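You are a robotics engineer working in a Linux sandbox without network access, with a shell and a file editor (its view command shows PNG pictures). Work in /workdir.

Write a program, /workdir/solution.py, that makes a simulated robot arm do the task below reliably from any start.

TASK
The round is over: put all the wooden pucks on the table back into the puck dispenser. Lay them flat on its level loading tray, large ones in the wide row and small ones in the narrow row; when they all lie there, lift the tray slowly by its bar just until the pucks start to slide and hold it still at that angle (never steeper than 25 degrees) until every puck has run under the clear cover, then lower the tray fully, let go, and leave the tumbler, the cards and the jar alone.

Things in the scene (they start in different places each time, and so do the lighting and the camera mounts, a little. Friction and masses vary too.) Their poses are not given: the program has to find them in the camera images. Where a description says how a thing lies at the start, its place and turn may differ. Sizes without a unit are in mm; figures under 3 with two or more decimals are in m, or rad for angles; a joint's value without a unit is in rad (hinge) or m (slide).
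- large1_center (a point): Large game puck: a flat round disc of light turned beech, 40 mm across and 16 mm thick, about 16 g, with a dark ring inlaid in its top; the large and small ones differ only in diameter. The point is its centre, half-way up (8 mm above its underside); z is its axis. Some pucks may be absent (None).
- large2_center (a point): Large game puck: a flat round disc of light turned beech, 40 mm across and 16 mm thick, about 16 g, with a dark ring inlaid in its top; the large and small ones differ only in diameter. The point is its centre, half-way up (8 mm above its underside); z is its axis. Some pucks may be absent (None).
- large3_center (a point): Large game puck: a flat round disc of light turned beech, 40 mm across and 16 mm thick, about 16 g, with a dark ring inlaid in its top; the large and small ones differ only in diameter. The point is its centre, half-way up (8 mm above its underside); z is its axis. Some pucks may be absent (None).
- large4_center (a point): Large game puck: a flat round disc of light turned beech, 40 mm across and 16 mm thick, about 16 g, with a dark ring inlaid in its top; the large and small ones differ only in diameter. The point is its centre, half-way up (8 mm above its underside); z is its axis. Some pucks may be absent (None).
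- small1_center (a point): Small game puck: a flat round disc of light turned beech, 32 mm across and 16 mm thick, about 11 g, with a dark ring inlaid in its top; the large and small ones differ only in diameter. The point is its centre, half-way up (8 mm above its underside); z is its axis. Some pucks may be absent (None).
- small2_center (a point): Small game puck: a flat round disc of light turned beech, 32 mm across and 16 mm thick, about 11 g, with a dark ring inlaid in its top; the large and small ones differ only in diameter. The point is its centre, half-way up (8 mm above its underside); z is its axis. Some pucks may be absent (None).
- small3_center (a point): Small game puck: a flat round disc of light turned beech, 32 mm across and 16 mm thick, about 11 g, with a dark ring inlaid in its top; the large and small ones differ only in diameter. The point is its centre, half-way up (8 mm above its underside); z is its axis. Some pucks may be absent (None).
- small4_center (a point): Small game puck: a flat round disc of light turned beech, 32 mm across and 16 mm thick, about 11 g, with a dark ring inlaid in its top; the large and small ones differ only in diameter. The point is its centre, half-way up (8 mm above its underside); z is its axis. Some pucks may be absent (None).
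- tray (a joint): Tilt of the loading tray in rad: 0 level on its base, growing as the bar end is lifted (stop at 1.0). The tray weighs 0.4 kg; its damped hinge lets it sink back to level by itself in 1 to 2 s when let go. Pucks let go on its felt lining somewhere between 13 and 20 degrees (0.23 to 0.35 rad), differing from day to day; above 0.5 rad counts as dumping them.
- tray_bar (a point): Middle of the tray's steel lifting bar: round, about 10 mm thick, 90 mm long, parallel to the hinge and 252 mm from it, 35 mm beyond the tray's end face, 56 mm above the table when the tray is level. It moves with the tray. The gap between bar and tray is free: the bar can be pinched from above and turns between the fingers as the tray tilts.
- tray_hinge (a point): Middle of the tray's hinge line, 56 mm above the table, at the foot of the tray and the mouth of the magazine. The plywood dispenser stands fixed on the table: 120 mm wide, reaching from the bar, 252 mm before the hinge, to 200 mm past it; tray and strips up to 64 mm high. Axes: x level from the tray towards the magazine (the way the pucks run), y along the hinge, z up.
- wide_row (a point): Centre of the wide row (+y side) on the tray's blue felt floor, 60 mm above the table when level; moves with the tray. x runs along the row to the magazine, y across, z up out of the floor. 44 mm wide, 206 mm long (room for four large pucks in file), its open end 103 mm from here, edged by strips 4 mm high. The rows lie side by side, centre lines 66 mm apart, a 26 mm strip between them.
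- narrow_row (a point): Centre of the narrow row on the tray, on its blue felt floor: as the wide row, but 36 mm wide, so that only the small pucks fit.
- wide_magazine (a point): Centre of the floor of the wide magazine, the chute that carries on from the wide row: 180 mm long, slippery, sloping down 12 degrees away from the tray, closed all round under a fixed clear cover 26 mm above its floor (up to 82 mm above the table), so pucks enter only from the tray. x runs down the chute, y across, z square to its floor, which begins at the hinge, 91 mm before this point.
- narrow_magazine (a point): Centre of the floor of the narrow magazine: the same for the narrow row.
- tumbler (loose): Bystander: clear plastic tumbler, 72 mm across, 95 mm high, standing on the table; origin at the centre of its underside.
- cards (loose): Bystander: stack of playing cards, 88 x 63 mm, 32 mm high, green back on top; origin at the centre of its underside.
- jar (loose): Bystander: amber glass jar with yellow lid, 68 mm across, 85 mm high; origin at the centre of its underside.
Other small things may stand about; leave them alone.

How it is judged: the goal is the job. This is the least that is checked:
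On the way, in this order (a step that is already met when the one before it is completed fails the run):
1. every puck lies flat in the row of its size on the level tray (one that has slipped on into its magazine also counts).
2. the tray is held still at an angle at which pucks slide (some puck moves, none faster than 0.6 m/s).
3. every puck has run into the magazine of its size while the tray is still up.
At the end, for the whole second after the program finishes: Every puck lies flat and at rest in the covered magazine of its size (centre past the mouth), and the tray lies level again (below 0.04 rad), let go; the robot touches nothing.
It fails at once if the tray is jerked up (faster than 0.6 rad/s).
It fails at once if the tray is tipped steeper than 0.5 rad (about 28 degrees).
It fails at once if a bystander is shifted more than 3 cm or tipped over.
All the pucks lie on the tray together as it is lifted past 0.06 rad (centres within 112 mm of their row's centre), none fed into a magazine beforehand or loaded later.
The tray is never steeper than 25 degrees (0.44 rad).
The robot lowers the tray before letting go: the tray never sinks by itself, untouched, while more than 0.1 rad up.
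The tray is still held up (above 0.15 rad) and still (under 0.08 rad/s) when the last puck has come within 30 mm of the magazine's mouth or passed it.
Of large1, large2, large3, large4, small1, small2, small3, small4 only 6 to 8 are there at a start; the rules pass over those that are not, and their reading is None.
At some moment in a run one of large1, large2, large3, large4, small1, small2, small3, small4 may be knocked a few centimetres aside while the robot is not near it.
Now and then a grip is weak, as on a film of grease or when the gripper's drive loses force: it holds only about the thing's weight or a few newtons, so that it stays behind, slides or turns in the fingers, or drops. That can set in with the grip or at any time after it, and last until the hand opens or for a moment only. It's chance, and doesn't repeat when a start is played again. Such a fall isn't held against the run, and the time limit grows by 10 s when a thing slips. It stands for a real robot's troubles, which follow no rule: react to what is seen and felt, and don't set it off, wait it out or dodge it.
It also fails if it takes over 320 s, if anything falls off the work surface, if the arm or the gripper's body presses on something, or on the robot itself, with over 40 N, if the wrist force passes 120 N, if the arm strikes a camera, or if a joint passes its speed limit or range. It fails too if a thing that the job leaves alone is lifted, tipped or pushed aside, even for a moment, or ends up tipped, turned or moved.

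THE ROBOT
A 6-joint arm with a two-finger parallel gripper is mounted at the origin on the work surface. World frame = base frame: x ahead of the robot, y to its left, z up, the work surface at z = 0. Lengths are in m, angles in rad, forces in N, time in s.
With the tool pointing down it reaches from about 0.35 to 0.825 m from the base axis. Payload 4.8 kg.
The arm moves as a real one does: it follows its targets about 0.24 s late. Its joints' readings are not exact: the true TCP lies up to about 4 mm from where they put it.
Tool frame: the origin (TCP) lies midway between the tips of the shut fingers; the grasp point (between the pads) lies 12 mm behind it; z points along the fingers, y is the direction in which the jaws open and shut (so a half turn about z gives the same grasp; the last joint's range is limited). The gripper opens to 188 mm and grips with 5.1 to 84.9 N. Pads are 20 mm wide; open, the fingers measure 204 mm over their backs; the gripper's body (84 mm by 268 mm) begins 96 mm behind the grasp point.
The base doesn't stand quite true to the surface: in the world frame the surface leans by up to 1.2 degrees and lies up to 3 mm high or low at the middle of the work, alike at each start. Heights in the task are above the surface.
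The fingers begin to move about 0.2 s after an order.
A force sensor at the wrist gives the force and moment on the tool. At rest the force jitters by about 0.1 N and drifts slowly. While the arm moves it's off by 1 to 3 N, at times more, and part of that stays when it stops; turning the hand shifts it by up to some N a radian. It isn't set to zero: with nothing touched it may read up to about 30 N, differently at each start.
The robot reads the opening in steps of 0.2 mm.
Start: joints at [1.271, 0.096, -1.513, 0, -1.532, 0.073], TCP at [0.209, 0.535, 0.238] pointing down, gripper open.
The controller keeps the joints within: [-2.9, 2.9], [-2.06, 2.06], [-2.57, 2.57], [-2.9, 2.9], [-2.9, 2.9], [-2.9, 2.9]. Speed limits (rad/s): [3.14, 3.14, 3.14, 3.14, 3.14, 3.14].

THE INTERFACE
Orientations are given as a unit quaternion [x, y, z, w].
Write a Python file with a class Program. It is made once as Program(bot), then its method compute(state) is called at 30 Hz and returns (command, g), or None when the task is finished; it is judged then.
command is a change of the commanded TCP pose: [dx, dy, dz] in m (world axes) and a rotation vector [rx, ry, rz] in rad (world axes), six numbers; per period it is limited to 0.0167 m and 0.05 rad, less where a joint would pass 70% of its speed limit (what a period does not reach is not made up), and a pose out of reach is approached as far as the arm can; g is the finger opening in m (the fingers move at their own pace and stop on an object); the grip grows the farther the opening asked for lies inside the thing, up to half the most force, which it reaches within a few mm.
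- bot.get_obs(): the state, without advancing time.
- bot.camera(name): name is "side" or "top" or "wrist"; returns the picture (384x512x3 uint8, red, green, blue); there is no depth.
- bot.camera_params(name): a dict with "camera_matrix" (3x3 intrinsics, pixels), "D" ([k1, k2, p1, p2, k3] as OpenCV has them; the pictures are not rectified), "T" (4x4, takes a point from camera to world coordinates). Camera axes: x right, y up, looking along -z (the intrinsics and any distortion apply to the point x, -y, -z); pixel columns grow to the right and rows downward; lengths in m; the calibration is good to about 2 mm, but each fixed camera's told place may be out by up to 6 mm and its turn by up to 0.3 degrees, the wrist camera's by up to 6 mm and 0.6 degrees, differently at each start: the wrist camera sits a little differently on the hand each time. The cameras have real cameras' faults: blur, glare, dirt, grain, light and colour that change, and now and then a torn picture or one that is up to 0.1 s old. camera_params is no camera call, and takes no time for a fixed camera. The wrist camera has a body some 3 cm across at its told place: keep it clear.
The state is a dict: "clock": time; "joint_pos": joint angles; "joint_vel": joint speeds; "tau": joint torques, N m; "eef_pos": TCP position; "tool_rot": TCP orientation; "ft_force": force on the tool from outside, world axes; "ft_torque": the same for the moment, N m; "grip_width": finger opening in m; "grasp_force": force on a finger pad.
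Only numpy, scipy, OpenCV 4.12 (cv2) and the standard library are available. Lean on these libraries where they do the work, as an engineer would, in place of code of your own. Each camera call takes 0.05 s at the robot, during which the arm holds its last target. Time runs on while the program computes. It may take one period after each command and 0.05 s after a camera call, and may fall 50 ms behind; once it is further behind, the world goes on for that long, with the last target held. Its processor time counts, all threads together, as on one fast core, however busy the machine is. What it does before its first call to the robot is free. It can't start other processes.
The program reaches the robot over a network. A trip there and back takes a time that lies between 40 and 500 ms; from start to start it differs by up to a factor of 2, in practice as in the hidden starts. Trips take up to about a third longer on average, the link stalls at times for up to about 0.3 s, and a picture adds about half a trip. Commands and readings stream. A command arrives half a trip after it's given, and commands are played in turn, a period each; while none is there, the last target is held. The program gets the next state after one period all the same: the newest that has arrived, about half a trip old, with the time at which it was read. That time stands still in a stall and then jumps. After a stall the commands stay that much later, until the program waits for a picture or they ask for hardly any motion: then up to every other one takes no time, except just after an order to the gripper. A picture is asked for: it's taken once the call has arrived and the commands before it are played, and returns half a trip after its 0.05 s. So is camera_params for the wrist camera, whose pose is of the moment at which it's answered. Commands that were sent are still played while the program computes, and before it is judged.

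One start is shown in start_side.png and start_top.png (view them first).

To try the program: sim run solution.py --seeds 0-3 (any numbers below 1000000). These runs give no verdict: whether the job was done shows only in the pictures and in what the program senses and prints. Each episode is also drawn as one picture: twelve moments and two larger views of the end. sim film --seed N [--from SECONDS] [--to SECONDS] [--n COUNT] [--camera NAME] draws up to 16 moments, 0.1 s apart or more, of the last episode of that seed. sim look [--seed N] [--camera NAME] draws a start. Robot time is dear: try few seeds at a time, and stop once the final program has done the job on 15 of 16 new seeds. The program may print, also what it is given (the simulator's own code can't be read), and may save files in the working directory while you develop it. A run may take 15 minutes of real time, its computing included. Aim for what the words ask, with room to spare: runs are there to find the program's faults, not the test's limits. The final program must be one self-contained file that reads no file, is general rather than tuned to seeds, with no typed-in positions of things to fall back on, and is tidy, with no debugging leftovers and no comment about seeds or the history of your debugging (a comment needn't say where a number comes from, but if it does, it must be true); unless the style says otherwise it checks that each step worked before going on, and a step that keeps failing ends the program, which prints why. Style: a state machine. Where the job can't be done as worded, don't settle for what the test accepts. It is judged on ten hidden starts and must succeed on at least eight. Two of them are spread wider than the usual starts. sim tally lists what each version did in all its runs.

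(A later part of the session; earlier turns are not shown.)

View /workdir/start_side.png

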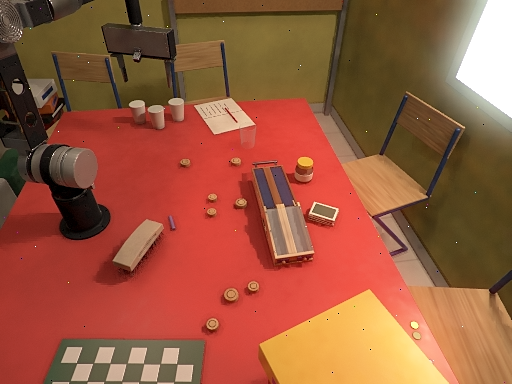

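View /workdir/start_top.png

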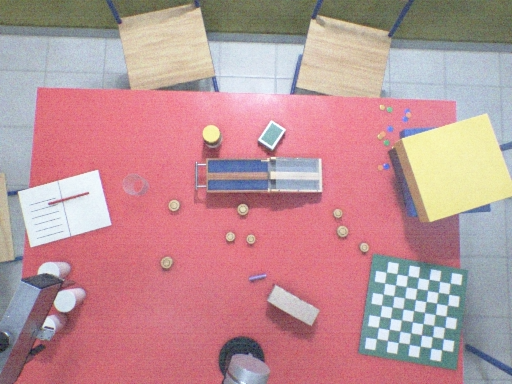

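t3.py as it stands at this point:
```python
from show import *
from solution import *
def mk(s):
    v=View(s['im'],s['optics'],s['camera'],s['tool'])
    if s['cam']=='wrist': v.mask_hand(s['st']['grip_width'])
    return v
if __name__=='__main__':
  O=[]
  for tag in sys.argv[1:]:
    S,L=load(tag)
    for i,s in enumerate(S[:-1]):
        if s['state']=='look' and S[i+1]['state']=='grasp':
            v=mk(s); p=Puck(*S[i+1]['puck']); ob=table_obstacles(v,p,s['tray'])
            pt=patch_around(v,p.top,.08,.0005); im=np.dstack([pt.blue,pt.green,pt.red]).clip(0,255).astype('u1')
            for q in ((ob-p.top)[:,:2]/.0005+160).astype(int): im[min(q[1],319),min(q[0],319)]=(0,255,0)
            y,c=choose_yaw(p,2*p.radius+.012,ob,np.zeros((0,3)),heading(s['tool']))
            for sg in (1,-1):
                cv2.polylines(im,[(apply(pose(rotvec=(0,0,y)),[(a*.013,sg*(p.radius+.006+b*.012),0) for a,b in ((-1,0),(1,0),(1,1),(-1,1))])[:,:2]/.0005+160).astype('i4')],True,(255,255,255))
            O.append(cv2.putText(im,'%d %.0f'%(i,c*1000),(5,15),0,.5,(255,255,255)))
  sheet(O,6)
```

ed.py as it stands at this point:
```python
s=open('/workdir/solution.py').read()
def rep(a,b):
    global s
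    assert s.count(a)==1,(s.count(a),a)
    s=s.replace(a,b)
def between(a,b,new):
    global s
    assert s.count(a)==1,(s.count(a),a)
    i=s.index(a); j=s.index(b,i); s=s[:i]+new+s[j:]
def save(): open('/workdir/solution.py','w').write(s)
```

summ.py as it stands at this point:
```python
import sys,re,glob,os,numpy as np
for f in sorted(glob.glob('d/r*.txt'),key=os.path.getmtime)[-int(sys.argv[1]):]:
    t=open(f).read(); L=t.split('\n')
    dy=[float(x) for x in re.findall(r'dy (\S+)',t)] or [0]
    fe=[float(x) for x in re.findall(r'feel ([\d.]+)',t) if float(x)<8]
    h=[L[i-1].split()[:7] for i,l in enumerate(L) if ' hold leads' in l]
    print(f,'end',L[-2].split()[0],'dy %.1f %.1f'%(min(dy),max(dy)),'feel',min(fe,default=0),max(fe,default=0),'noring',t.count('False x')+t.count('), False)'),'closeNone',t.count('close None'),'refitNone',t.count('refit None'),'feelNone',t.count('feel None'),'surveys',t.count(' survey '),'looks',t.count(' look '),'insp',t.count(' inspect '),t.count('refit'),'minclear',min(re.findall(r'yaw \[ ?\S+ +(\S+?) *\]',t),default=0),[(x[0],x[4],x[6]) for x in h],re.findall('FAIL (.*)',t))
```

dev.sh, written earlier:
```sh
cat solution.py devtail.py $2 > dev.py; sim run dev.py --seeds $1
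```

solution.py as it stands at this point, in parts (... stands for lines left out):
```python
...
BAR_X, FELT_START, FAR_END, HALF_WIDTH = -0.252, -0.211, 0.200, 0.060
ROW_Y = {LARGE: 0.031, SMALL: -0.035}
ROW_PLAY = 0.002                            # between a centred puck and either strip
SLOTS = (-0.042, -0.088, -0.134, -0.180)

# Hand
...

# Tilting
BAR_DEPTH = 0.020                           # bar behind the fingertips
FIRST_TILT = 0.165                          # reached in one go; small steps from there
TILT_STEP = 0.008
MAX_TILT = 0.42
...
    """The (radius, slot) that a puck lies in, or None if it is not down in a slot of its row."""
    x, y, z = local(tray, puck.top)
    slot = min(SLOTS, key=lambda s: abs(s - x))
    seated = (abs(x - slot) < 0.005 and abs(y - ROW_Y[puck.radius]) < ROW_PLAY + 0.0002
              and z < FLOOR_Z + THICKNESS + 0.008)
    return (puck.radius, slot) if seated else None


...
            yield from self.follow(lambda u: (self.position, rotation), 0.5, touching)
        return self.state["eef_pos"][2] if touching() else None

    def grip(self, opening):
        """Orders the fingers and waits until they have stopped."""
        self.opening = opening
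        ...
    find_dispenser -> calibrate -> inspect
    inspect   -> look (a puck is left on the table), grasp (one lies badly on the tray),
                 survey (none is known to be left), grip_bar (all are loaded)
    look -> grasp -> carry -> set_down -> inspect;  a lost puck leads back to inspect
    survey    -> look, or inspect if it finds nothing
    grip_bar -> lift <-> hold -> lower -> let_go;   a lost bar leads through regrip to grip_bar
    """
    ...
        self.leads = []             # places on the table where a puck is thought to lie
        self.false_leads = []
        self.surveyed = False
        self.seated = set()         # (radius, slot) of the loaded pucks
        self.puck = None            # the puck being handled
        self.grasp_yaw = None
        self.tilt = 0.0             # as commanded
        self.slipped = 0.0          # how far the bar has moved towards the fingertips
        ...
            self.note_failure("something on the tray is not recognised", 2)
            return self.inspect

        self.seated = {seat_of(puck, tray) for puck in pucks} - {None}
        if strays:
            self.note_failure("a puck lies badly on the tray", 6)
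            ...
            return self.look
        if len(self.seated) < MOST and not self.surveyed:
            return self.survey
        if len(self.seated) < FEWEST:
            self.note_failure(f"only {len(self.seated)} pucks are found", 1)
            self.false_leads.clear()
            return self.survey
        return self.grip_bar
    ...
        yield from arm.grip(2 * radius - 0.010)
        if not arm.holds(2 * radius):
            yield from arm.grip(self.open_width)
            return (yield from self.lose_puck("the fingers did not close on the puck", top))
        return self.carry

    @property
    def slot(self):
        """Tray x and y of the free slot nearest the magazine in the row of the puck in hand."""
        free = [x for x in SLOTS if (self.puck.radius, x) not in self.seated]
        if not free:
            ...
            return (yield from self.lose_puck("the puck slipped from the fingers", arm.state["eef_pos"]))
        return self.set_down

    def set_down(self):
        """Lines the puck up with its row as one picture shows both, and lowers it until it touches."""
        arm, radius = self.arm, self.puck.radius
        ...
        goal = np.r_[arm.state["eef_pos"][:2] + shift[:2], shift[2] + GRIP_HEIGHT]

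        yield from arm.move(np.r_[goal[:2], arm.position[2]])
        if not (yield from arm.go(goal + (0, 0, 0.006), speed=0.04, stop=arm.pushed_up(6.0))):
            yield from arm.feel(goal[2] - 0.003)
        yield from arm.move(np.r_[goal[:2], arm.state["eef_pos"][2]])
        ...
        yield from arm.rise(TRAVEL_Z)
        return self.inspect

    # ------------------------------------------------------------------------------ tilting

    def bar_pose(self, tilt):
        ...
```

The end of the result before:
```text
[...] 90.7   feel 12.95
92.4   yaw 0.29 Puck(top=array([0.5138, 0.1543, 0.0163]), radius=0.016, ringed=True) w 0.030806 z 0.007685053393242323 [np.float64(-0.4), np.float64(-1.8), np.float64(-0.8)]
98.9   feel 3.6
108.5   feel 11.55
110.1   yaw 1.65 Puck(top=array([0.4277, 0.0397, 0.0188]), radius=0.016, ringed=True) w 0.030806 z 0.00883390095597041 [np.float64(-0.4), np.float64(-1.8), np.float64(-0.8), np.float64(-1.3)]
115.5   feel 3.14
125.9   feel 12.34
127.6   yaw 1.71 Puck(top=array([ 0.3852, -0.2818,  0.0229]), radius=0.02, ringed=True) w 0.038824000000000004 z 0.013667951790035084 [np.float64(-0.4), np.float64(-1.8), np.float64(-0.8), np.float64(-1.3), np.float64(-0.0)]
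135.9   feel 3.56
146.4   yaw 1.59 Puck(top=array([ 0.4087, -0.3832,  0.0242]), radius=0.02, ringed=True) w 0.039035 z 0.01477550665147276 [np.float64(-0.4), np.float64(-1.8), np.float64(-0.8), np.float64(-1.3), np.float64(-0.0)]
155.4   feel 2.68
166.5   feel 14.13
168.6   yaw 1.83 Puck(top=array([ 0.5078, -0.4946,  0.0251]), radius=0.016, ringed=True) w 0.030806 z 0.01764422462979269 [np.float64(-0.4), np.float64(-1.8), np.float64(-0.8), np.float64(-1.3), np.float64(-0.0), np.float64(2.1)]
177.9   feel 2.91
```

```bash
cd /workdir; python3 -c "
from t3 import *
S,L=load('219852181')
for a,b in ((63.6,65.4),(78.7,80.6)):
 for (n,st,p,g,t) in L[::2]:
  if a<st['clock']<b: print(n,'%.2f'%st['clock'],(p*1000).round(1),(st['eef_pos']*1000).round(1),st['ft_force'].round(1),round(st['grip_width'],4))
S,L=load('220077770')
for (n,st,p,g,t) in L[::2]:
  if 62.6<st['clock']<64.5: print(n,'%.2f'%st['clock'],(p*1000).round(1),(st['eef_pos']*1000).round(1),st['ft_force'].round(1),round(st['grip_width'],4))
I=[S[i]['im'][...,::-1] for i in (17,18,-1)]
S,L=load('219831779'); I+=[S[i]['im'][...,::-1] for i in (4,20,-12)]
S,L=load('219852181'); I+=[S[i]['im'][...,::-1] for i in (16,20,-1)]
sheet(I)
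"
```

View /workdir/m.png

```text
set_down 63.67 [603.3  -9.6  75.6] [603.3  -9.9  77.4] [ -8.7  -5.9 -12. ] 0.0306
set_down 63.73 [603.3  -9.6  75.6] [603.3  -9.9  77. ] [ -8.6  -5.8 -12.2] 0.0306
set_down 63.77 [603.3  -9.6  75.6] [603.3  -9.9  76.7] [ -8.9  -5.9 -12.2] 0.0306
set_down 63.87 [603.3  -9.6  75.6] [603.3  -9.9  76.4] [ -8.6  -5.9 -12.3] 0.0306
set_down 63.93 [603.3  -9.6  75.6] [603.4  -9.9  76.3] [ -8.6  -6.  -12.7] 0.0306
set_down 63.99 [603.3  -9.6  75.6] [603.3  -9.9  76.2] [ -8.6  -5.8 -12.4] 0.0306
set_down 64.06 [603.3  -9.6  75.2] [603.3  -9.9  76.2] [ -8.8  -6.1 -12.7] 0.0306
set_down 64.13 [603.3  -9.6  74.6] [603.3  -9.9  76.1] [ -8.8  -5.9 -12.8] 0.0306
set_down 64.20 [603.3  -9.6  74. ] [603.3  -9.9  76.1] [ -8.8  -5.7 -12.4] 0.0306
set_down 64.26 [603.3  -9.6  73.3] [603.3  -9.9  76.1] [ -8.7  -5.7 -12.6] 0.0306
set_down 64.33 [603.3  -9.6  72.7] [603.3  -9.9  76. ] [ -8.9  -5.8 -12.3] 0.0306
set_down 64.39 [603.3  -9.6  72. ] [603.3  -9.9  75.7] [ -8.8  -5.9 -12.8] 0.0306
set_down 64.46 [603.3  -9.6  71.4] [603.3  -9.9  75.2] [ -8.7  -6.  -12.7] 0.0306
set_down 64.53 [603.3  -9.6  70.7] [603.3  -9.9  74.6] [ -8.8  -5.9 -12.5] 0.0306
set_down 64.59 [603.3  -9.6  70.1] [603.3  -9.9  74.1] [ -8.1  -5.6 -12.4] 0.0306
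set_down 64.67 [603.3  -9.6  69.5] [603.3  -9.9  73.5] [ -8.7  -5.7 -12.5] 0.0306
set_down 64.72 [603.3  -9.6  68.8] [603.3 -10.   73.1] [ -8.9  -5.7 -11.4] 0.0306
set_down 64.80 [603.3  -9.6  69.7] [603.3 -10.   73.1] [-8.7 -5.9 -8.1] 0.0306
set_down 64.87 [603.3  -9.6  71.4] [603.3 -10.   73. ] [-8.7 -5.4 -5.5] 0.0306
set_down 64.92 [603.3  -9.6  72.9] [603.3 -10.   73. ] [-8.6 -5.1 -3.5] 0.0306
set_down 65.00 [603.3  -9.6  73.1] [603.3 -10.   73. ] [-8.9 -5.4 -2.5] 0.0306
set_down 65.07 [603.3  -9.6  73.1] [603.3 -10.   73. ] [-8.9 -5.2 -2.4] 0.0306
set_down 65.13 [603.3  -9.6  73.1] [603.3 -10.   73. ] [-8.7 -5.2 -2.6] 0.0306
set_down 65.19 [603.3  -9.6  73.1] [603.3 -10.   73. ] [-8.9 -5.3 -2.6] 0.0306
set_down 65.24 [603.3  -9.6  73.1] [603.3 -10.   73. ] [-8.8 -5.3 -2.5] 0.0306
set_down 65.32 [603.3  -9.6  73.1] [603.2 -10.   73. ] [-8.5 -5.6 -6.1] 0.0308
set_down 65.39 [603.3  -9.6  73.1] [602.7  -9.9  71.4] [ -8.4  -5.6 -14.4] 0.0399
set_down 78.71 [663.4  43.4  74.8] [663.4  43.1  81.3] [ -9.   -5.7 -12.9] 0.0384
set_down 78.78 [663.4  43.4  74.8] [663.4  43.1  79.3] [ -8.8  -5.7 -12.4] 0.0384
set_down 78.83 [663.4  43.4  74.8] [663.3  43.1  78. ] [ -9.   -5.7 -12.5] 0.0384
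set_down 78.89 [663.4  43.4  74.8] [663.4  43.1  77. ] [ -8.8  -5.6 -13. ] 0.0384
set_down 78.96 [663.4  43.4  74.8] [663.4  43.1  76.3] [ -8.9  -5.9 -12.6] 0.0384
set_down 79.04 [663.4  43.4  74.8] [663.5  43.1  75.9] [ -8.8  -5.8 -12.4] 0.0384
set_down 79.10 [663.4  43.4  74.8] [663.5  43.1  75.7] [ -8.8  -5.5 -12.6] 0.0384
set_down 79.17 [663.4  43.4  74.8] [663.5  43.1  75.5] [ -9.1  -5.3 -12.3] 0.0384
set_down 79.23 [663.4  43.4  74.8] [663.5  43.1  75.5] [ -9.1  -5.3 -12.4] 0.0384
set_down 79.31 [663.4  43.4  74.5] [663.5  43.1  75.4] [ -9.2  -5.2 -12.7] 0.0384
set_down 79.37 [663.4  43.4  73.8] [663.5  43.1  75.4] [ -9.   -5.4 -12.3] 0.0384
set_down 79.43 [663.4  43.4  73.2] [663.5  43.1  75.3] [ -9.   -5.4 -12.5] 0.0384
set_down 79.48 [663.4  43.4  72.5] [663.5  43.1  75.3] [ -9.1  -5.5 -12.6] 0.0384
set_down 79.58 [663.4  43.4  71.9] [663.5  43.1  75.1] [ -8.8  -5.5 -12.2] 0.0384
set_down 79.64 [663.4  43.4  71.3] [663.5  43.1  74.8] [ -9.1  -5.7 -12.4] 0.0384
set_down 79.69 [663.4  43.4  70.6] [663.5  43.1  74.5] [ -8.6  -5.7 -12.3] 0.0384
set_down 79.78 [663.4  43.4  70. ] [663.5  43.1  73.9] [ -9.1  -5.4 -12.4] 0.0384
set_down 79.84 [663.4  43.4  69.3] [663.5  43.1  73.5] [ -9.4  -5.6 -12. ] 0.0384
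set_down 79.91 [663.4  43.4  69.3] [663.5  43.1  73.4] [-9.1 -5.3 -9.3] 0.0384
set_down 79.97 [663.4  43.4  70.8] [663.5  43.1  73.4] [-9.3 -5.  -6.9] 0.0384
set_down 80.03 [663.4  43.4  72.6] [663.5  43.1  73.4] [-9.4 -4.8 -4.7] 0.0384
set_down 80.11 [663.4  43.4  73.4] [663.5  43.1  73.3] [-9.4 -4.8 -3. ] 0.0384
set_down 80.17 [663.4  43.4  73.4] [663.5  43.1  73.3] [-9.7 -4.7 -2.8] 0.0384
set_down 80.23 [663.4  43.4  73.4] [663.5  43.1  73.3] [-9.3 -4.6 -3. ] 0.0384
set_down 80.31 [663.4  43.4  73.4] [663.5  43.1  73.3] [-9.5 -4.8 -3. ] 0.0384
set_down 80.38 [663.4  43.4  73.4] [663.5  43.1  73.3] [-9.4 -4.6 -2.8] 0.0384
set_down 80.44 [663.4  43.4  73.4] [663.5  43.1  73.3] [-9.3 -4.5 -2.9] 0.0384
set_down 80.51 [663.4  43.4  73.4] [662.6  43.   71.6] [ -8.8  -5.1 -14.5] 0.0449
set_down 80.58 [663.4  43.4  73.4] [661.8  42.9  72.8] [ -8.8  -5.6 -10. ] 0.0502
set_down 62.65 [574.5  -2.8  91.5] [574.5  -2.6  91.5] [10.8  7.7 -4.6] 0.0308
set_down 62.73 [574.5  -3.   91.5] [574.5  -2.6  91.5] [10.6  7.8 -4.8] 0.0308
set_down 62.78 [574.5  -3.1  91.3] [574.5  -2.7  91.5] [10.6  7.8 -4.9] 0.0308
set_down 62.85 [574.5  -3.1  90.3] [574.4  -2.6  91.4] [10.9  7.7 -4.7] 0.0308
set_down 62.92 [574.5  -3.1  88.5] [574.4  -2.7  91.4] [10.8  7.8 -4.7] 0.0308
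set_down 63.00 [574.5  -3.1  86.1] [574.4  -2.7  91.3] [10.6  7.9 -4.7] 0.0308
set_down 63.06 [574.5  -3.1  83.5] [574.4  -2.7  91.2] [10.9  7.6 -4.6] 0.0308
set_down 63.12 [574.5  -3.1  80.8] [574.5  -2.7  90.9] [10.6  7.8 -4.3] 0.0308
set_down 63.19 [574.5  -3.1  78.5] [574.5  -2.7  89.7] [10.1  7.9 -4.1] 0.0308
set_down 63.25 [574.5  -3.1  76.7] [574.4  -2.7  88.3] [10.3  8.  -4.7] 0.0308
set_down 63.33 [574.5  -3.1  75.6] [574.4  -2.7  86.1] [10.1  7.8 -4.6] 0.0308
set_down 63.39 [574.5  -3.1  77.5] [574.3  -2.5  85.1] [10.4  8.6  1.9] 0.0308
set_down 63.46 [574.5  -3.1  81.4] [574.2  -2.   84.6] [10.2  9.   8.1] 0.0308
set_down 63.53 [574.5  -3.1  84.6] [574.2  -1.4  84. ] [ 8.8  8.7 13.7] 0.0308
set_down 63.60 [574.5  -3.1  85.2] [574.3  -0.9  83.6] [ 8.2  8.6 15.3] 0.0308
set_down 63.67 [574.5  -3.1  85.2] [574.2  -0.6  83.6] [ 8.   8.4 15.1] 0.0308
set_down 63.73 [574.5  -3.1  85.2] [574.2  -0.6  83.6] [ 8.2  8.4 15. ] 0.0308
set_down 63.79 [574.5  -3.1  85.2] [574.2  -0.6  83.6] [ 9.4  8.3 14.1] 0.0308
set_down 63.84 [574.5  -3.1  85.2] [574.1  -0.6  83.7] [10.5  8.4 13.8] 0.0308
set_down 63.92 [574.5  -3.1  85.2] [574.1  -0.4  81.8] [10.5  7.8 -5.5] 0.0335
set_down 64.00 [574.5  -3.1  85.2] [573.2  -1.   82.7] [10.6  8.  -0.4] 0.0418
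set_down 64.07 [574.5  -3.1  85.2] [572.7  -1.3  80.7] [10.7  8.2 -9.5] 0.0435
set_down 64.12 [574.5  -3.1  85.2] [572.5  -2.1  82.4] [10.4  7.8 -1.7] 0.0439
set_down 64.19 [574.5  -3.1  86.5] [572.8  -3.   80.9] [10.5  8.5 -8.3] 0.0439
set_down 64.26 [574.5  -3.1  95.5] [573.5  -3.5  82.5] [10.9  7.3 -2.8] 0.0439
set_down 64.33 [574.5  -3.1 108.4] [572.8  -3.6  81.8] [10.7  7.7 -6.8] 0.0441
set_down 64.38 [574.5  -3.1 120. ] [572.3  -3.5  82.5] [10.5  7.9 -4.8] 0.0441
set_down 64.44 [574.5  -3.1 125. ] [572.1  -3.6  83.4] [10.6  7.6 -5.6] 0.0441
```

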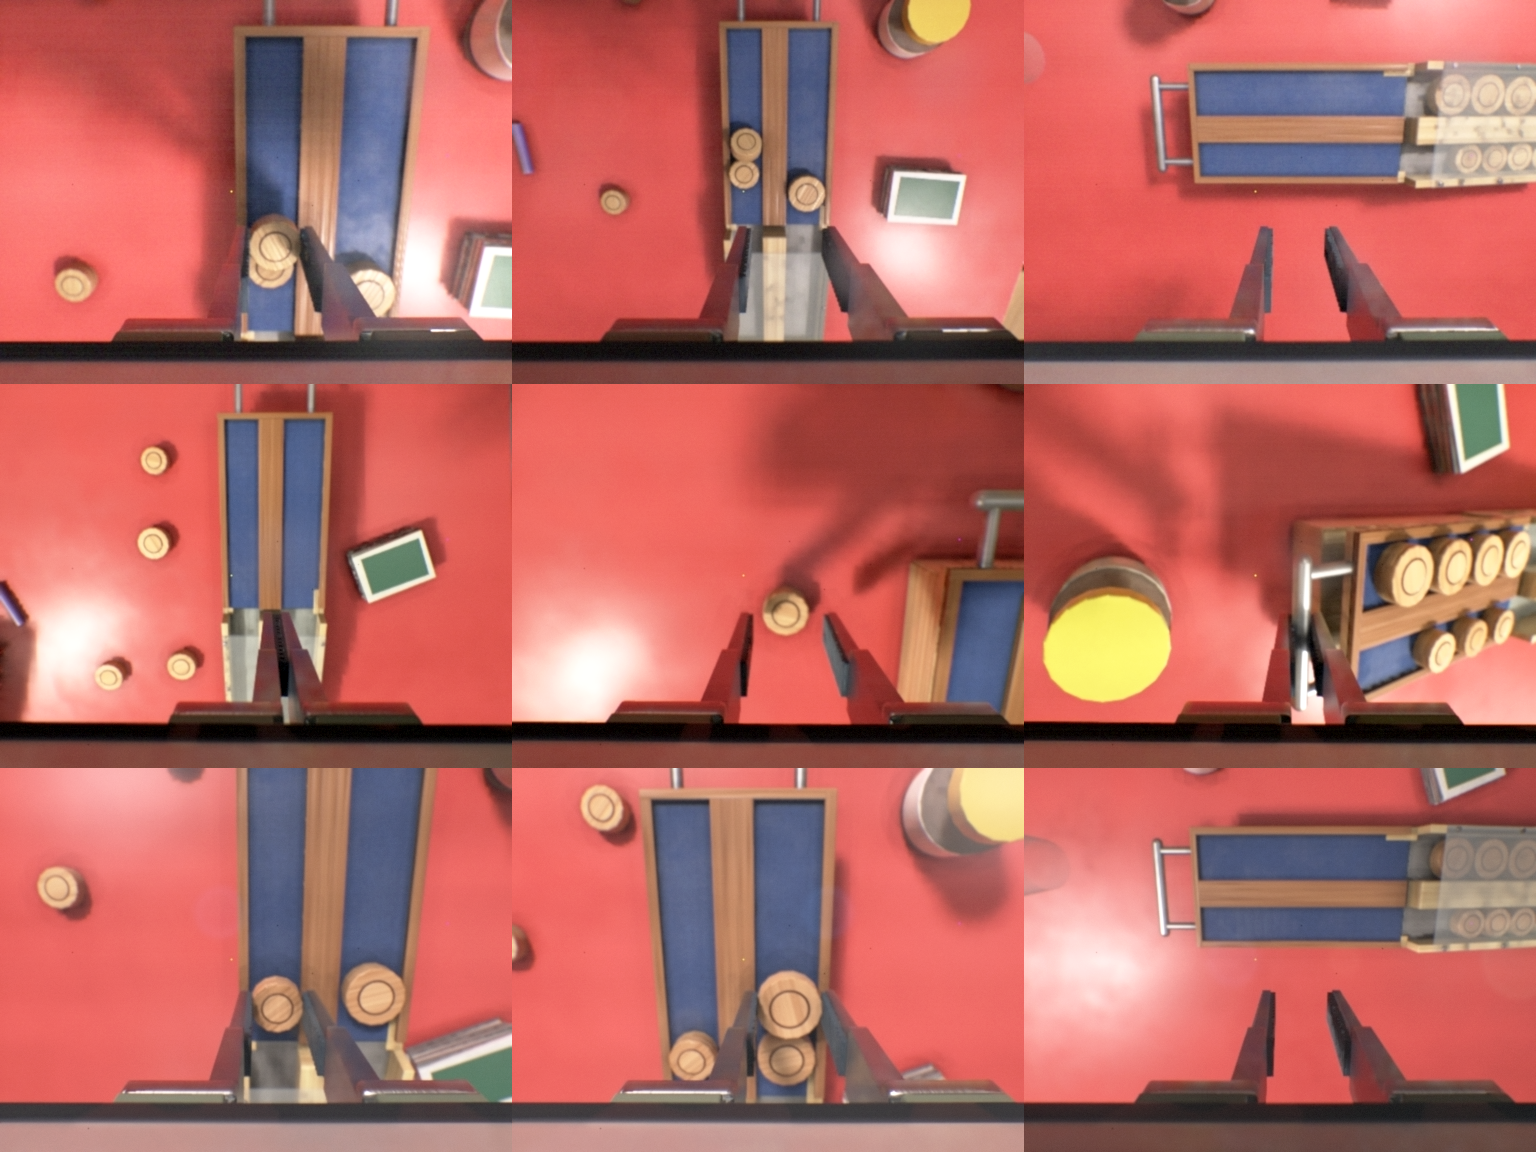

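```bash
cd /workdir; python3 - <<'E'
from ed import *
rep("SLOTS = (-0.042, -0.088, -0.134, -0.180)","SLOTS = (-0.185, -0.139, -0.093, -0.047)    # in the order of filling")
rep("FIRST_TILT = 0.165","FIRST_TILT = 0.180")
rep('''    seated = (abs(x - slot) < 0.005 and abs(y - ROW_Y[puck.radius]) < ROW_PLAY + 0.0002
              and z < FLOOR_Z + THICKNESS + 0.008)
''','''    seated = (abs(min(x, SLOTS[-1]) - slot) < 0.005 and abs(y - ROW_Y[puck.radius]) < ROW_PLAY + 0.0002
              and z < FLOOR_Z + THICKNESS + 0.008)
''')
rep('''        self.seated = set()         # (radius, slot) of the loaded pucks
        self.puck = None            # the puck being handled
''','''        self.on_board = []          # the pucks on the tray at the last inspection
        self.seated = set()         # (radius, slot) of those that lie well
        self.puck = None            # the puck being handled
        self.vacated = None         # (place, yaw) of the last grip on the table
''')
rep('''        self.seated = {seat_of''','''        self.on_board = pucks
        self.seated = {seat_of''')
rep('''        if len(self.seated) < FEWEST:
            self.note_failure(f"only {len(self.seated)} pucks are found", 1)
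''','''        if len(self.seated) < FEWEST:
            self.note_failure(f"only {len(self.seated)} pucks are found", 1)
''')
rep('''            return (yield from self.lose_puck("the fingers did not close on the puck", top))
        return self.carry
''','''            return (yield from self.lose_puck("the fingers did not close on the puck", top))
        if not from_tray:
            self.vacated = arm.position, arm.yaw
        return self.put_back if self.slot is None else self.carry
''')
between('''        """Tray x and y of the free slot''','''    def set_down''','''        """Tray x and y of the first slot that is free for the puck in hand, or None."""
        y = ROW_Y[self.puck.radius]
        for x in SLOTS:
            if all(gap(other.top, self.on_tray(x, y)) > other.radius + self.puck.radius + 0.001
                   for other in self.on_board if other is not self.puck):
                return x, y
        return None

    def dropped(self):
        return not self.arm.holds(2 * self.puck.radius)

    def transfer(self, goal, yaw, via=None):
        """Carries the puck up, across and down to `goal`. Returns whether it is still held."""
        arm = self.arm
        return not ((yield from arm.rise(TRAVEL_Z, speed=0.25, stop=self.dropped))
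                    or (yield from arm.move(np.r_[goal[:2], TRAVEL_Z], yaw, speed=0.35, via=via, stop=self.dropped))
                    or (yield from arm.go(goal, stop=self.dropped))
                    or self.dropped())

    def carry(self):
        """Brings the puck over its slot from the side: a dropped one misses the magazine and the bar."""
        x, y = self.slot
        start = local(self.tray, self.arm.position)
        via = None if FELT_START < start[0] < 0 else np.r_[self.on_tray(x, np.copysign(0.18, start[1]))[:2], TRAVEL_Z]
        if (yield from self.transfer(self.on_tray(x, y, FLOOR_Z + THICKNESS + 0.008 + GRIP_HEIGHT), self.row_yaw, via)):
            return self.set_down
        return (yield from self.lose_puck("the puck slipped from the fingers", self.arm.state["eef_pos"]))

''')
between('''        if not (yield from arm.go(goal + (0, 0, 0.006)''','''    # ------------------------------------------------------------------------------ tilting''','''        yield from arm.lower_to_touch(goal)
        if arm.state["eef_pos"][2] > goal[2] + 0.008 and not self.dropped():
            self.note_failure("something lies in the puck's slot", 3)
            return self.put_back
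        yield from arm.grip(self.open_width)
        yield from arm.rise(TRAVEL_Z)
        return self.inspect

    def put_back(self):
        """Parks a puck for which there is no room on the table, where the last one was taken."""
        if self.vacated is None:
            raise Failure("there is no place for the puck")
        place, yaw = self.vacated
        if not (yield from self.transfer(place + (0, 0, 0.03), yaw)):
            return (yield from self.lose_puck("the puck slipped from the fingers", self.arm.state["eef_pos"]))
        yield from self.arm.lower_to_touch(place)
        yield from self.arm.grip(self.open_width)
        yield from self.arm.rise(TRAVEL_Z)
        self.leads.append(place)
        self.note_failure("a puck is put back on the table", 3)
        return self.inspect

''')
rep('''    def grip(self, opening):''','''    def lower_to_touch(self, goal):
        """Lowers what is held until it touches, which it should at `goal`, and takes the load off."""
        if not (yield from self.go(goal + (0, 0, 0.006), speed=0.04, stop=self.pushed_up(5.0))):
            yield from self.feel(goal[2] - 0.004)
        yield from self.move(np.r_[goal[:2], self.state["eef_pos"][2] + 0.0005])

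    def grip(self, opening):''')
rep('''    look -> grasp -> carry -> set_down -> inspect;  a lost puck leads back to inspect
''','''    look -> grasp -> carry -> set_down -> inspect;  a lost puck leads back to inspect,
                                                    a blocked slot through put_back to inspect
''')
save()
E
cat > inj_drop.py <<'E'

_Q = Program
class Program(_Q):
    """dev only: lets go of pucks in mid-carry, and of the bar once"""
    t0 = None; n = 0; drop = False; bar = False
    def compute(s, st):
        r = super().compute(st)
        if s.name == 'carry':
            if s.t0 is None:
                s.t0 = st['clock']; s.n += 1; s.rng = np.random.default_rng(int(abs(st['ft_force'][0]) * 1e6)); s.d = s.rng.uniform(0.0, 0.16)
            x, y = s.slot
            if s.n in (2, 4, 6, 8) and s.arm.position[2] > 0.11 and gap(s.arm.position, s.on_tray(x, y)) < s.d + 0.005 and not s.drop:
                s.drop = True; s.say('INJECT drop', s.d); s.arm.opening = s.open_width
        else:
            s.t0 = None; s.drop = False
        if s.name == 'lift' and s.tilt > 0.12 and not s.bar:
            s.bar = st['clock']; s.say('INJECT bar')
        if r and s.bar and st['clock'] < s.bar + 0.7:
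            r = (r[0], 0.016)
        return r
E
sh dev.sh 20-23 inj_drop.py; python3 summ.py 4
```

```text
seed 20: ran (212.14 s, 1.88 s of it while the program computed)
  peaks (forces smoothed over 0.04 s; joint_speed as a share of its limit): {'wrist_N': 16.89, 'joint_speed': 0.49}
  printed:
    44.1 s: the puck slipped from the fingers
    67.8 s: the puck slipped from the fingers
    94.7 s: the puck slipped from the fingers
    126.3 s: the puck slipped from the fingers
    127.8 s: a puck lies badly on the tray
    Done: the pucks are in the dispenser.
    tag 220543043 loaded [0.016, 0.016, 0.016, 0.02, 0.02, 0.02] tilt 0.244
seed 21: ran (221.04 s, 3.91 s of it while the program computed)
  peaks (forces smoothed over 0.04 s; joint_speed as a share of its limit): {'wrist_N': 19.19, 'joint_speed': 0.45}
  printed:
    46.3 s: the puck slipped from the fingers
    48.2 s: a puck lies badly on the tray
    71.4 s: the puck slipped from the fingers
    99.8 s: the puck slipped from the fingers
    101.4 s: a puck lies badly on the tray
    126.4 s: the puck slipped from the fingers
    181.2 s: only 5 pucks are found
    219.3 s: only 5 pucks are found
    Stopped in state inspect: only 5 pucks are found (2 times)
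    tag 220538094 loaded [0.016, 0.016, 0.016, 0.02, 0.02] tilt 0.000
seed 22: ran (213.46 s, 1.22 s of it while the program computed)
  peaks (forces smoothed over 0.04 s; joint_speed as a share of its limit): {'wrist_N': 25.03, 'joint_speed': 0.49}
  printed:
    43.7 s: the puck slipped from the fingers
    70.1 s: the puck slipped from the fingers
    93.0 s: the puck slipped from the fingers
    120.4 s: the puck slipped from the fingers
    Done: the pucks are in the dispenser.
    tag 220545911 loaded [0.016, 0.016, 0.016, 0.016, 0.02, 0.02, 0.02, 0.02] tilt 0.268
seed 23: ran (225.8 s, 3.26 s of it while the program computed)
  peaks (forces smoothed over 0.04 s; joint_speed as a share of its limit): {'wrist_N': 17.31, 'joint_speed': 0.46}
  printed:
    42.2 s: the puck slipped from the fingers
    73.7 s: the puck slipped from the fingers
    104.5 s: the puck slipped from the fingers
    133.1 s: the puck slipped from the fingers
    198.8 s: only 5 pucks are found
    224.2 s: only 5 pucks are found
    Stopped in state inspect: only 5 pucks are found (2 times)
    tag 220554917 loaded [0.016, 0.016, 0.016, 0.016, 0.02] tilt 0.000
seed 20 drawn, picture: /workdir/pics/film_17_20.png
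seed 21 drawn, picture: /workdir/pics/film_17_21.png
seed 22 drawn, picture: /workdir/pics/film_17_22.png
seed 23 drawn, picture: /workdir/pics/film_17_23.png
4 run
d/r220538094.txt end 219.3 dy -2.1 2.0 feel 3.34 6.29 noring 0 closeNone 0 refitNone 0 feelNone 0 surveys 3 looks 11 insp 14 20 minclear 0.01 [] ['the puck slipped from the fingers', 'a puck lies badly on the tray', 'the puck slipped from the fingers', 'the puck slipped from the fingers', 'a puck lies badly on the tray', 'the puck slipped from the fingers', 'only 5 pucks are found', 'only 5 pucks are found']
d/r220543043.txt end 210.6 dy -58.2 0.9 feel 2.19 4.52 noring 0 closeNone 0 refitNone 0 feelNone 0 surveys 1 looks 10 insp 12 20 minclear 0.014 [('197.3', '0.177', '11.5')] ['the puck slipped from the fingers', 'the puck slipped from the fingers', 'the puck slipped from the fingers', 'the puck slipped from the fingers', 'a puck lies badly on the tray']
d/r220545911.txt end 211.9 dy -0.5 1.1 feel 2.18 4.66 noring 4 closeNone 0 refitNone 0 feelNone 0 surveys 0 looks 12 insp 12 21 minclear 0.015 [('200.2', '0.238', '0.0')] ['the puck slipped from the fingers', 'the puck slipped from the fingers', 'the puck slipped from the fingers', 'the puck slipped from the fingers']
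d/r220554917.txt end 224.2 dy -0.1 1.7 feel 3.5 4.18 noring 0 closeNone 0 refitNone 0 feelNone 0 surveys 3 looks 18 insp 13 18 minclear 0.014 [] ['the puck slipped from the fingers', 'the puck slipped from the fingers', 'the puck slipped from the fingers', 'the puck slipped from the fingers', 'only 5 pucks are found', 'only 5 pucks are found']
```

View /workdir/pics/film_17_21.png

View /workdir/pics/film_17_23.png

```bash
cd /workdir; for t in 220538094 220554917; do grep -e INJECT -e FAIL -e ' look ' -e survey -e ' inspect ' -e shot d/r$t.txt | cut -c1-90 | awk '$1>40 && $1<185'; echo; done; grep -e tilt -e INJECT d/r220543043.txt | cut -c1-110
```

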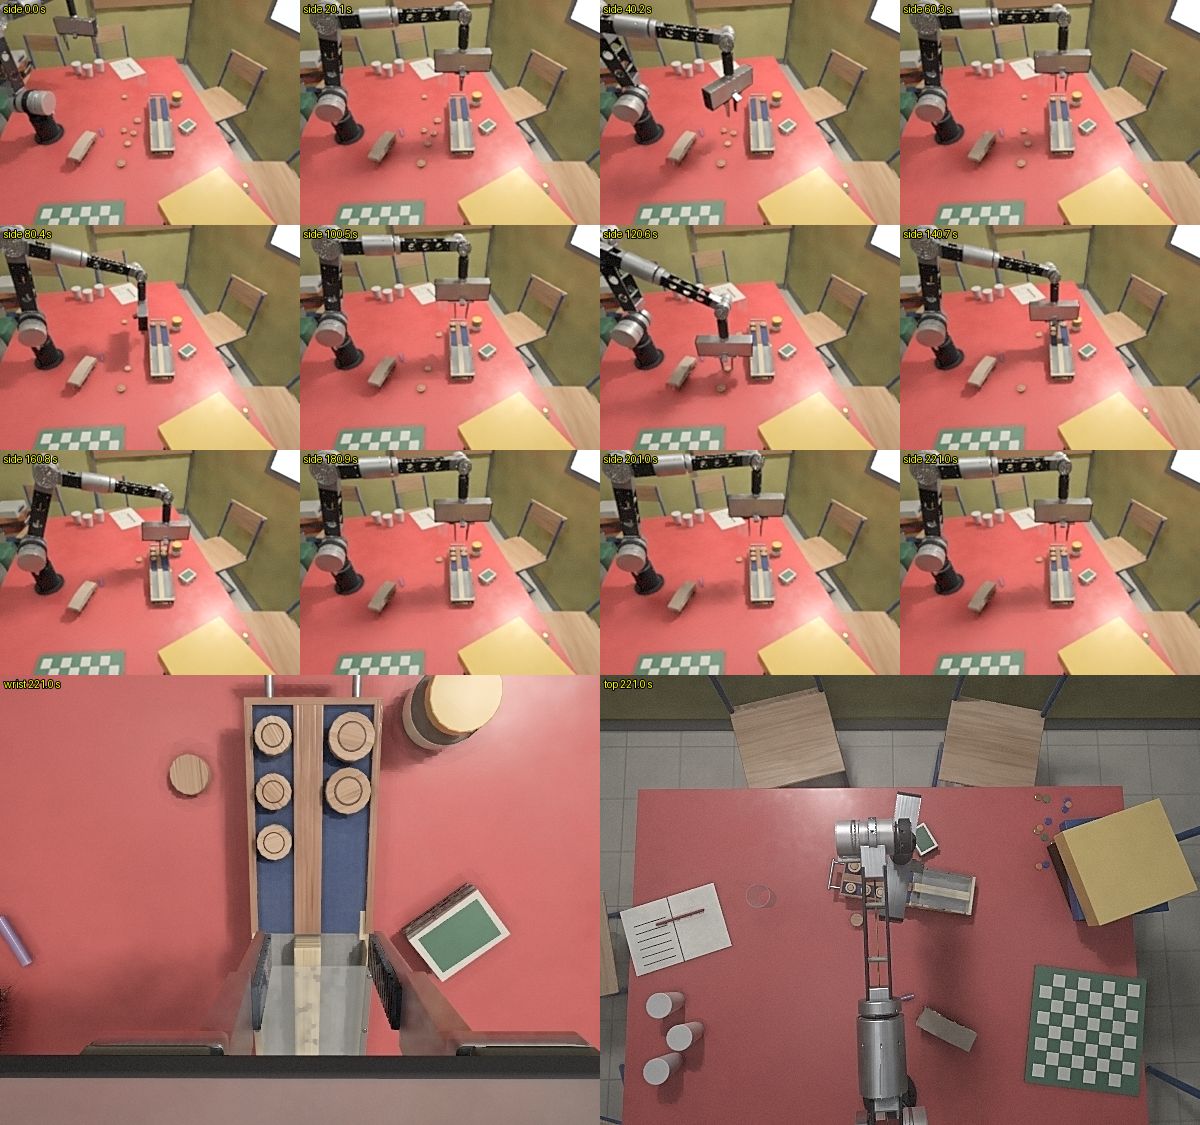

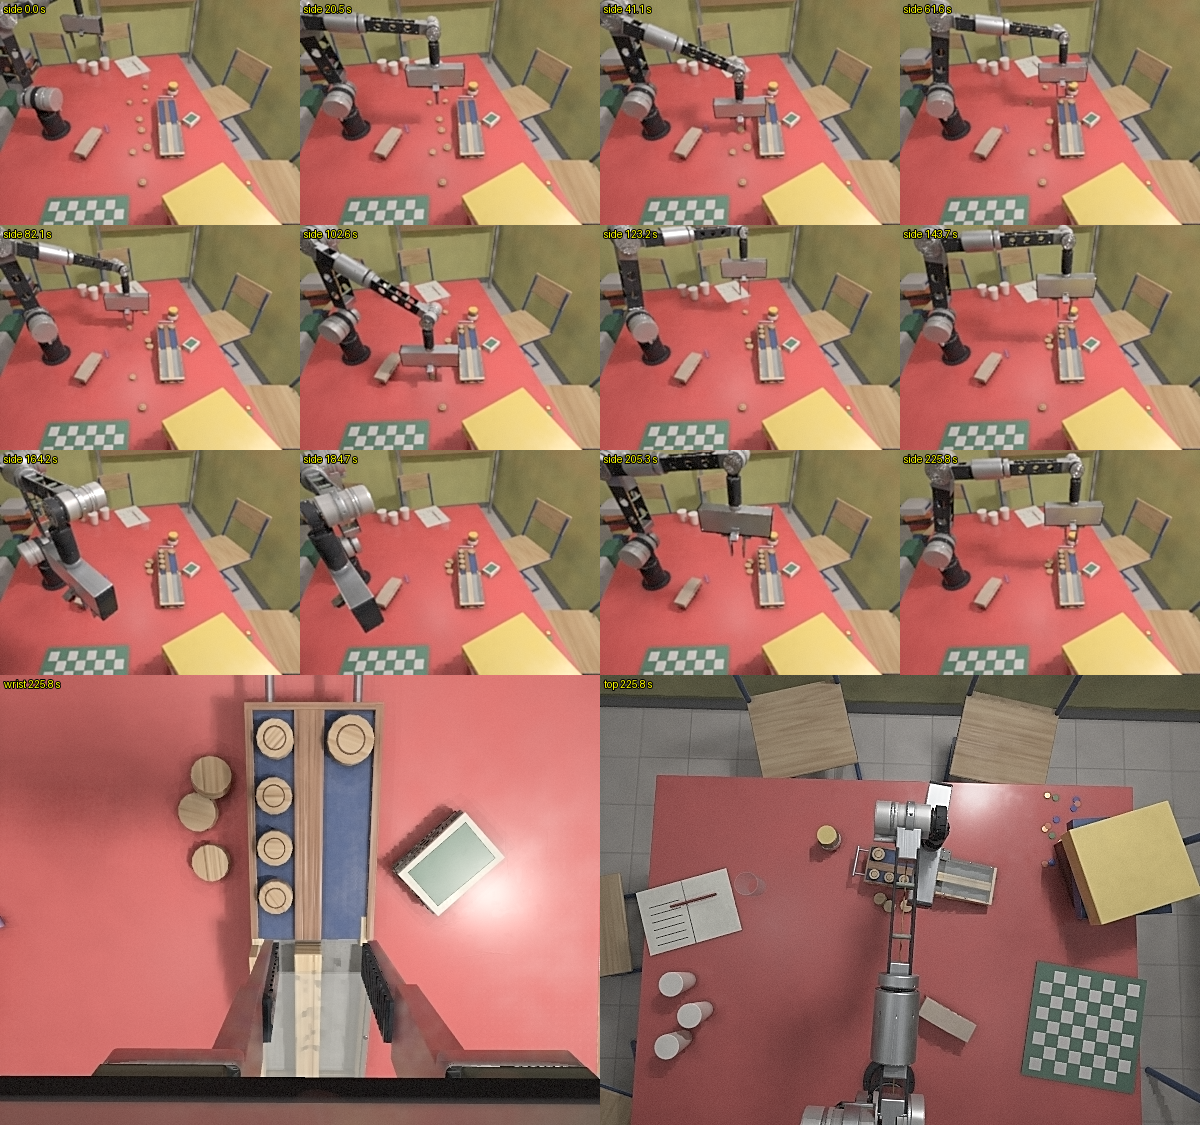

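```text
45.8 INJECT drop 0.010209533731914355
46.3 FAIL the puck slipped from the fingers
46.5 inspect leads 5 seated 1
48.2   refit [ 0.04  0.12 -0.  ] shot 13
48.2 FAIL a puck lies badly on the tray
55.7   refit [ 0.33 -0.24 -0.  ] shot 15
59.4 inspect leads 5 seated 1
61.1   refit [0.15 0.11 0.  ] shot 16
61.1 look leads 5 seated 2
63.3 look leads 4 seated 2
70.9 INJECT drop 0.08346615573936235
71.4 FAIL the puck slipped from the fingers
71.4 inspect leads 4 seated 2
73.0   refit [0.16 0.04 0.  ] shot 20
73.0 look leads 4 seated 2
83.6   refit [ 0.32 -0.25 -0.  ] shot 23
87.2 inspect leads 3 seated 2
89.0   refit [ 0.11  0.12 -0.  ] shot 24
89.0 look leads 3 seated 3
99.3 INJECT drop 0.11748483837102183
99.8 FAIL the puck slipped from the fingers
99.8 inspect leads 3 seated 3
101.4   refit [ 0.13  0.11 -0.  ] shot 27
101.4 FAIL a puck lies badly on the tray
107.0   refit [ 0.28 -0.19  0.  ] shot 29
110.4 inspect leads 3 seated 2
112.0   refit [ 0.07  0.11 -0.  ] shot 30
112.0 look leads 3 seated 3
115.0 look leads 2 seated 3
126.0 INJECT drop 0.057111505618251054
126.4 FAIL the puck slipped from the fingers
126.4 inspect leads 2 seated 3
128.1   refit [0.12 0.13 0.  ] shot 35
128.1 look leads 2 seated 3
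138.5   refit [ 0.27 -0.07  0.  ] shot 38
142.1 inspect leads 1 seated 3
143.6   refit [0.11 0.09 0.  ] shot 39
143.6 look leads 1 seated 4
158.0   refit [ 0.47 -0.05 -0.  ] shot 42
161.7 inspect leads 0 seated 4
163.4   refit [0.08 0.14 0.  ] shot 43
163.4 survey leads 0 seated 5
177.9 inspect leads 0 seated 5
181.2   refit [ 0.2   0.13 -0.  ] shot 52
181.2 FAIL only 5 pucks are found
181.2 survey leads 0 seated 5

41.7 INJECT drop 0.15031681900387
42.2 FAIL the puck slipped from the fingers
42.2 inspect leads 7 seated 1
44.0   refit [0.07 0.04 0.  ] shot 13
44.0 look leads 7 seated 1
47.1 look leads 6 seated 1
49.0 look leads 6 seated 1
57.7   refit [ 0.04 -0.68 -0.  ] shot 19
61.4 inspect leads 5 seated 1
63.0   refit [ 0.23  0.04 -0.  ] shot 20
63.0 look leads 5 seated 2
73.1 INJECT drop 0.11026895543043348
73.7 FAIL the puck slipped from the fingers
73.7 inspect leads 5 seated 2
75.5   refit [0.13 0.06 0.  ] shot 23
75.5 look leads 5 seated 2
78.7 look leads 4 seated 2
90.7   refit [ 0.1 -0.3 -0. ] shot 28
94.4 inspect leads 3 seated 2
96.1   refit [ 0.04  0.06 -0.  ] shot 29
96.1 look leads 3 seated 3
104.1 INJECT drop 0.14018369899979571
104.5 FAIL the puck slipped from the fingers
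104.5 inspect leads 3 seated 3
106.2   refit [0.14 0.06 0.  ] shot 32
106.2 look leads 3 seated 3
115.9   refit [ 0.25 -0.07 -0.  ] shot 35
119.5 inspect leads 2 seated 3
121.1   refit [ 0.1  -0.02  0.  ] shot 36
121.1 look leads 2 seated 4
132.7 INJECT drop 0.11484034603065645
133.1 FAIL the puck slipped from the fingers
133.1 inspect leads 2 seated 4
134.7   refit [0.12 0.   0.  ] shot 39
134.7 look leads 2 seated 4
137.7 look leads 2 seated 4
140.0 look leads 2 seated 4
142.9 look leads 1 seated 4
156.5   refit [-0.    0.27 -0.  ] shot 46
160.2 inspect leads 0 seated 4
161.7   refit [0.02 0.07 0.  ] shot 47
161.7 survey leads 0 seated 5
175.3 look leads 1 seated 5
179.9 inspect leads 0 seated 5
181.3   refit [0.16 0.08 0.  ] shot 58
181.3 survey leads 0 seated 5

43.6 INJECT drop 0.14035810208153893
67.3 INJECT drop 0.09746515238090422
94.4 INJECT drop 0.07957597083967215
125.9 INJECT drop 0.06851465760669098
185.6 INJECT bar
187.4   tilt 0.180 true 0.133 slip 11.1 (False, np.False_) [167 149] [202 202] [16.2  6.6  1.2] shot 54
188.0   tilt 0.180 true 0.132 slip 11.5 (np.False_, np.False_) [167 149] [202 202] [16.3  6.7  1. ] shot 55
189.1   tilt 0.188 true 0.135 slip 11.5 (np.False_, np.False_) [167 149] [202 202] [16.9  6.4  1.2] shot 56
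190.3   tilt 0.196 true 0.138 slip 11.5 (np.False_, np.False_) [167 149] [202 202] [17.1  6.5  1.3] shot 57
191.5   tilt 0.204 true 0.140 slip 11.7 (np.False_, np.False_) [167 149] [202 202] [18.2  6.9  1.4] shot 58
192.6   tilt 0.212 true 0.144 slip 11.6 (np.False_, np.False_) [167 149] [202 202] [18.4  7.4  1.4] shot 59
193.8   tilt 0.220 true 0.153 slip 11.5 (np.False_, np.False_) [167 149] [202 202] [18.9  6.6  0.9] shot 60
195.0   tilt 0.228 true 0.159 slip 11.8 (np.False_, np.False_) [167 149] [202 202] [19.1  6.   0.8] shot 61
196.1   tilt 0.236 true 0.168 slip 11.8 (np.False_, np.False_) [167 149] [202 202] [18.9  5.7  0.8] shot 62
197.3   tilt 0.244 true 0.177 slip 11.5 (np.True_, np.False_) [171 150] [202 202] [19.6  5.   0.8] shot 63
197.7   tilt 0.244 true 0.176 slip 11.7 (np.True_, np.False_) [167 150] [202 202] [19.5  5.4  0.5] shot 64
198.0   tilt 0.244 true 0.176 slip 11.7 (np.True_, np.False_) [167 151] [202 202] [19.5  5.2  0.8] shot 65
198.4   tilt 0.244 true 0.176 slip 11.7 (np.True_, np.False_) [169 152] [202 202] [19.5  5.3  0.8] shot 66
198.7   tilt 0.244 true 0.177 slip 11.5 (np.True_, np.False_) [166 155] [202 202] [19.4  5.3  0.8] shot 67
199.1   tilt 0.244 true 0.179 slip 11.1 (np.True_, np.False_) [152 147] [202 202] [19.2  5.4  1. ] shot 68
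199.5   tilt 0.244 true 0.179 slip 10.8 (np.True_, np.False_) [134 129] [202 202] [19.2  4.9  1. ] shot 69
199.8   tilt 0.244 true 0.179 slip 10.9 (np.True_, np.False_) [113 108] [202 202] [19.5  5.   1. ] shot 70
200.2   tilt 0.244 true 0.180 slip 10.8 (np.True_, np.False_) [91 85] [202 202] [19.6  5.1  1. ] shot 71
200.5   tilt 0.244 true 0.183 slip 10.5 (np.True_, np.False_) [65 63] [202 202] [18.4  6.4  3. ] shot 72
200.9   tilt 0.244 true 0.182 slip 10.7 (np.True_, np.False_) [34 30] [202 202] [18.5  6.6  3. ] shot 73
201.2   tilt 0.244 true 0.181 slip 10.9 (np.True_, np.True_) [0 0] [202 202] [18.5  6.4  3. ] shot 74
201.6   tilt 0.244 true 0.182 slip 10.9 (np.False_, np.True_) [0 0] [202 202] [18.6  6.2  3.3] shot 75
202.0   tilt 0.244 true 0.182 slip 10.8 (np.False_, np.True_) [0 0] [202 202] [18.7  6.4  3. ] shot 76
202.3   tilt 0.244 true 0.182 slip 10.8 (np.False_, np.True_) [0 0] [202 202] [18.4  6.4  3.1] shot 77
202.7   tilt 0.244 true 0.182 slip 10.7 (np.False_, np.True_) [0 0] [202 202] [18.3  6.5  3.1] shot 78
```

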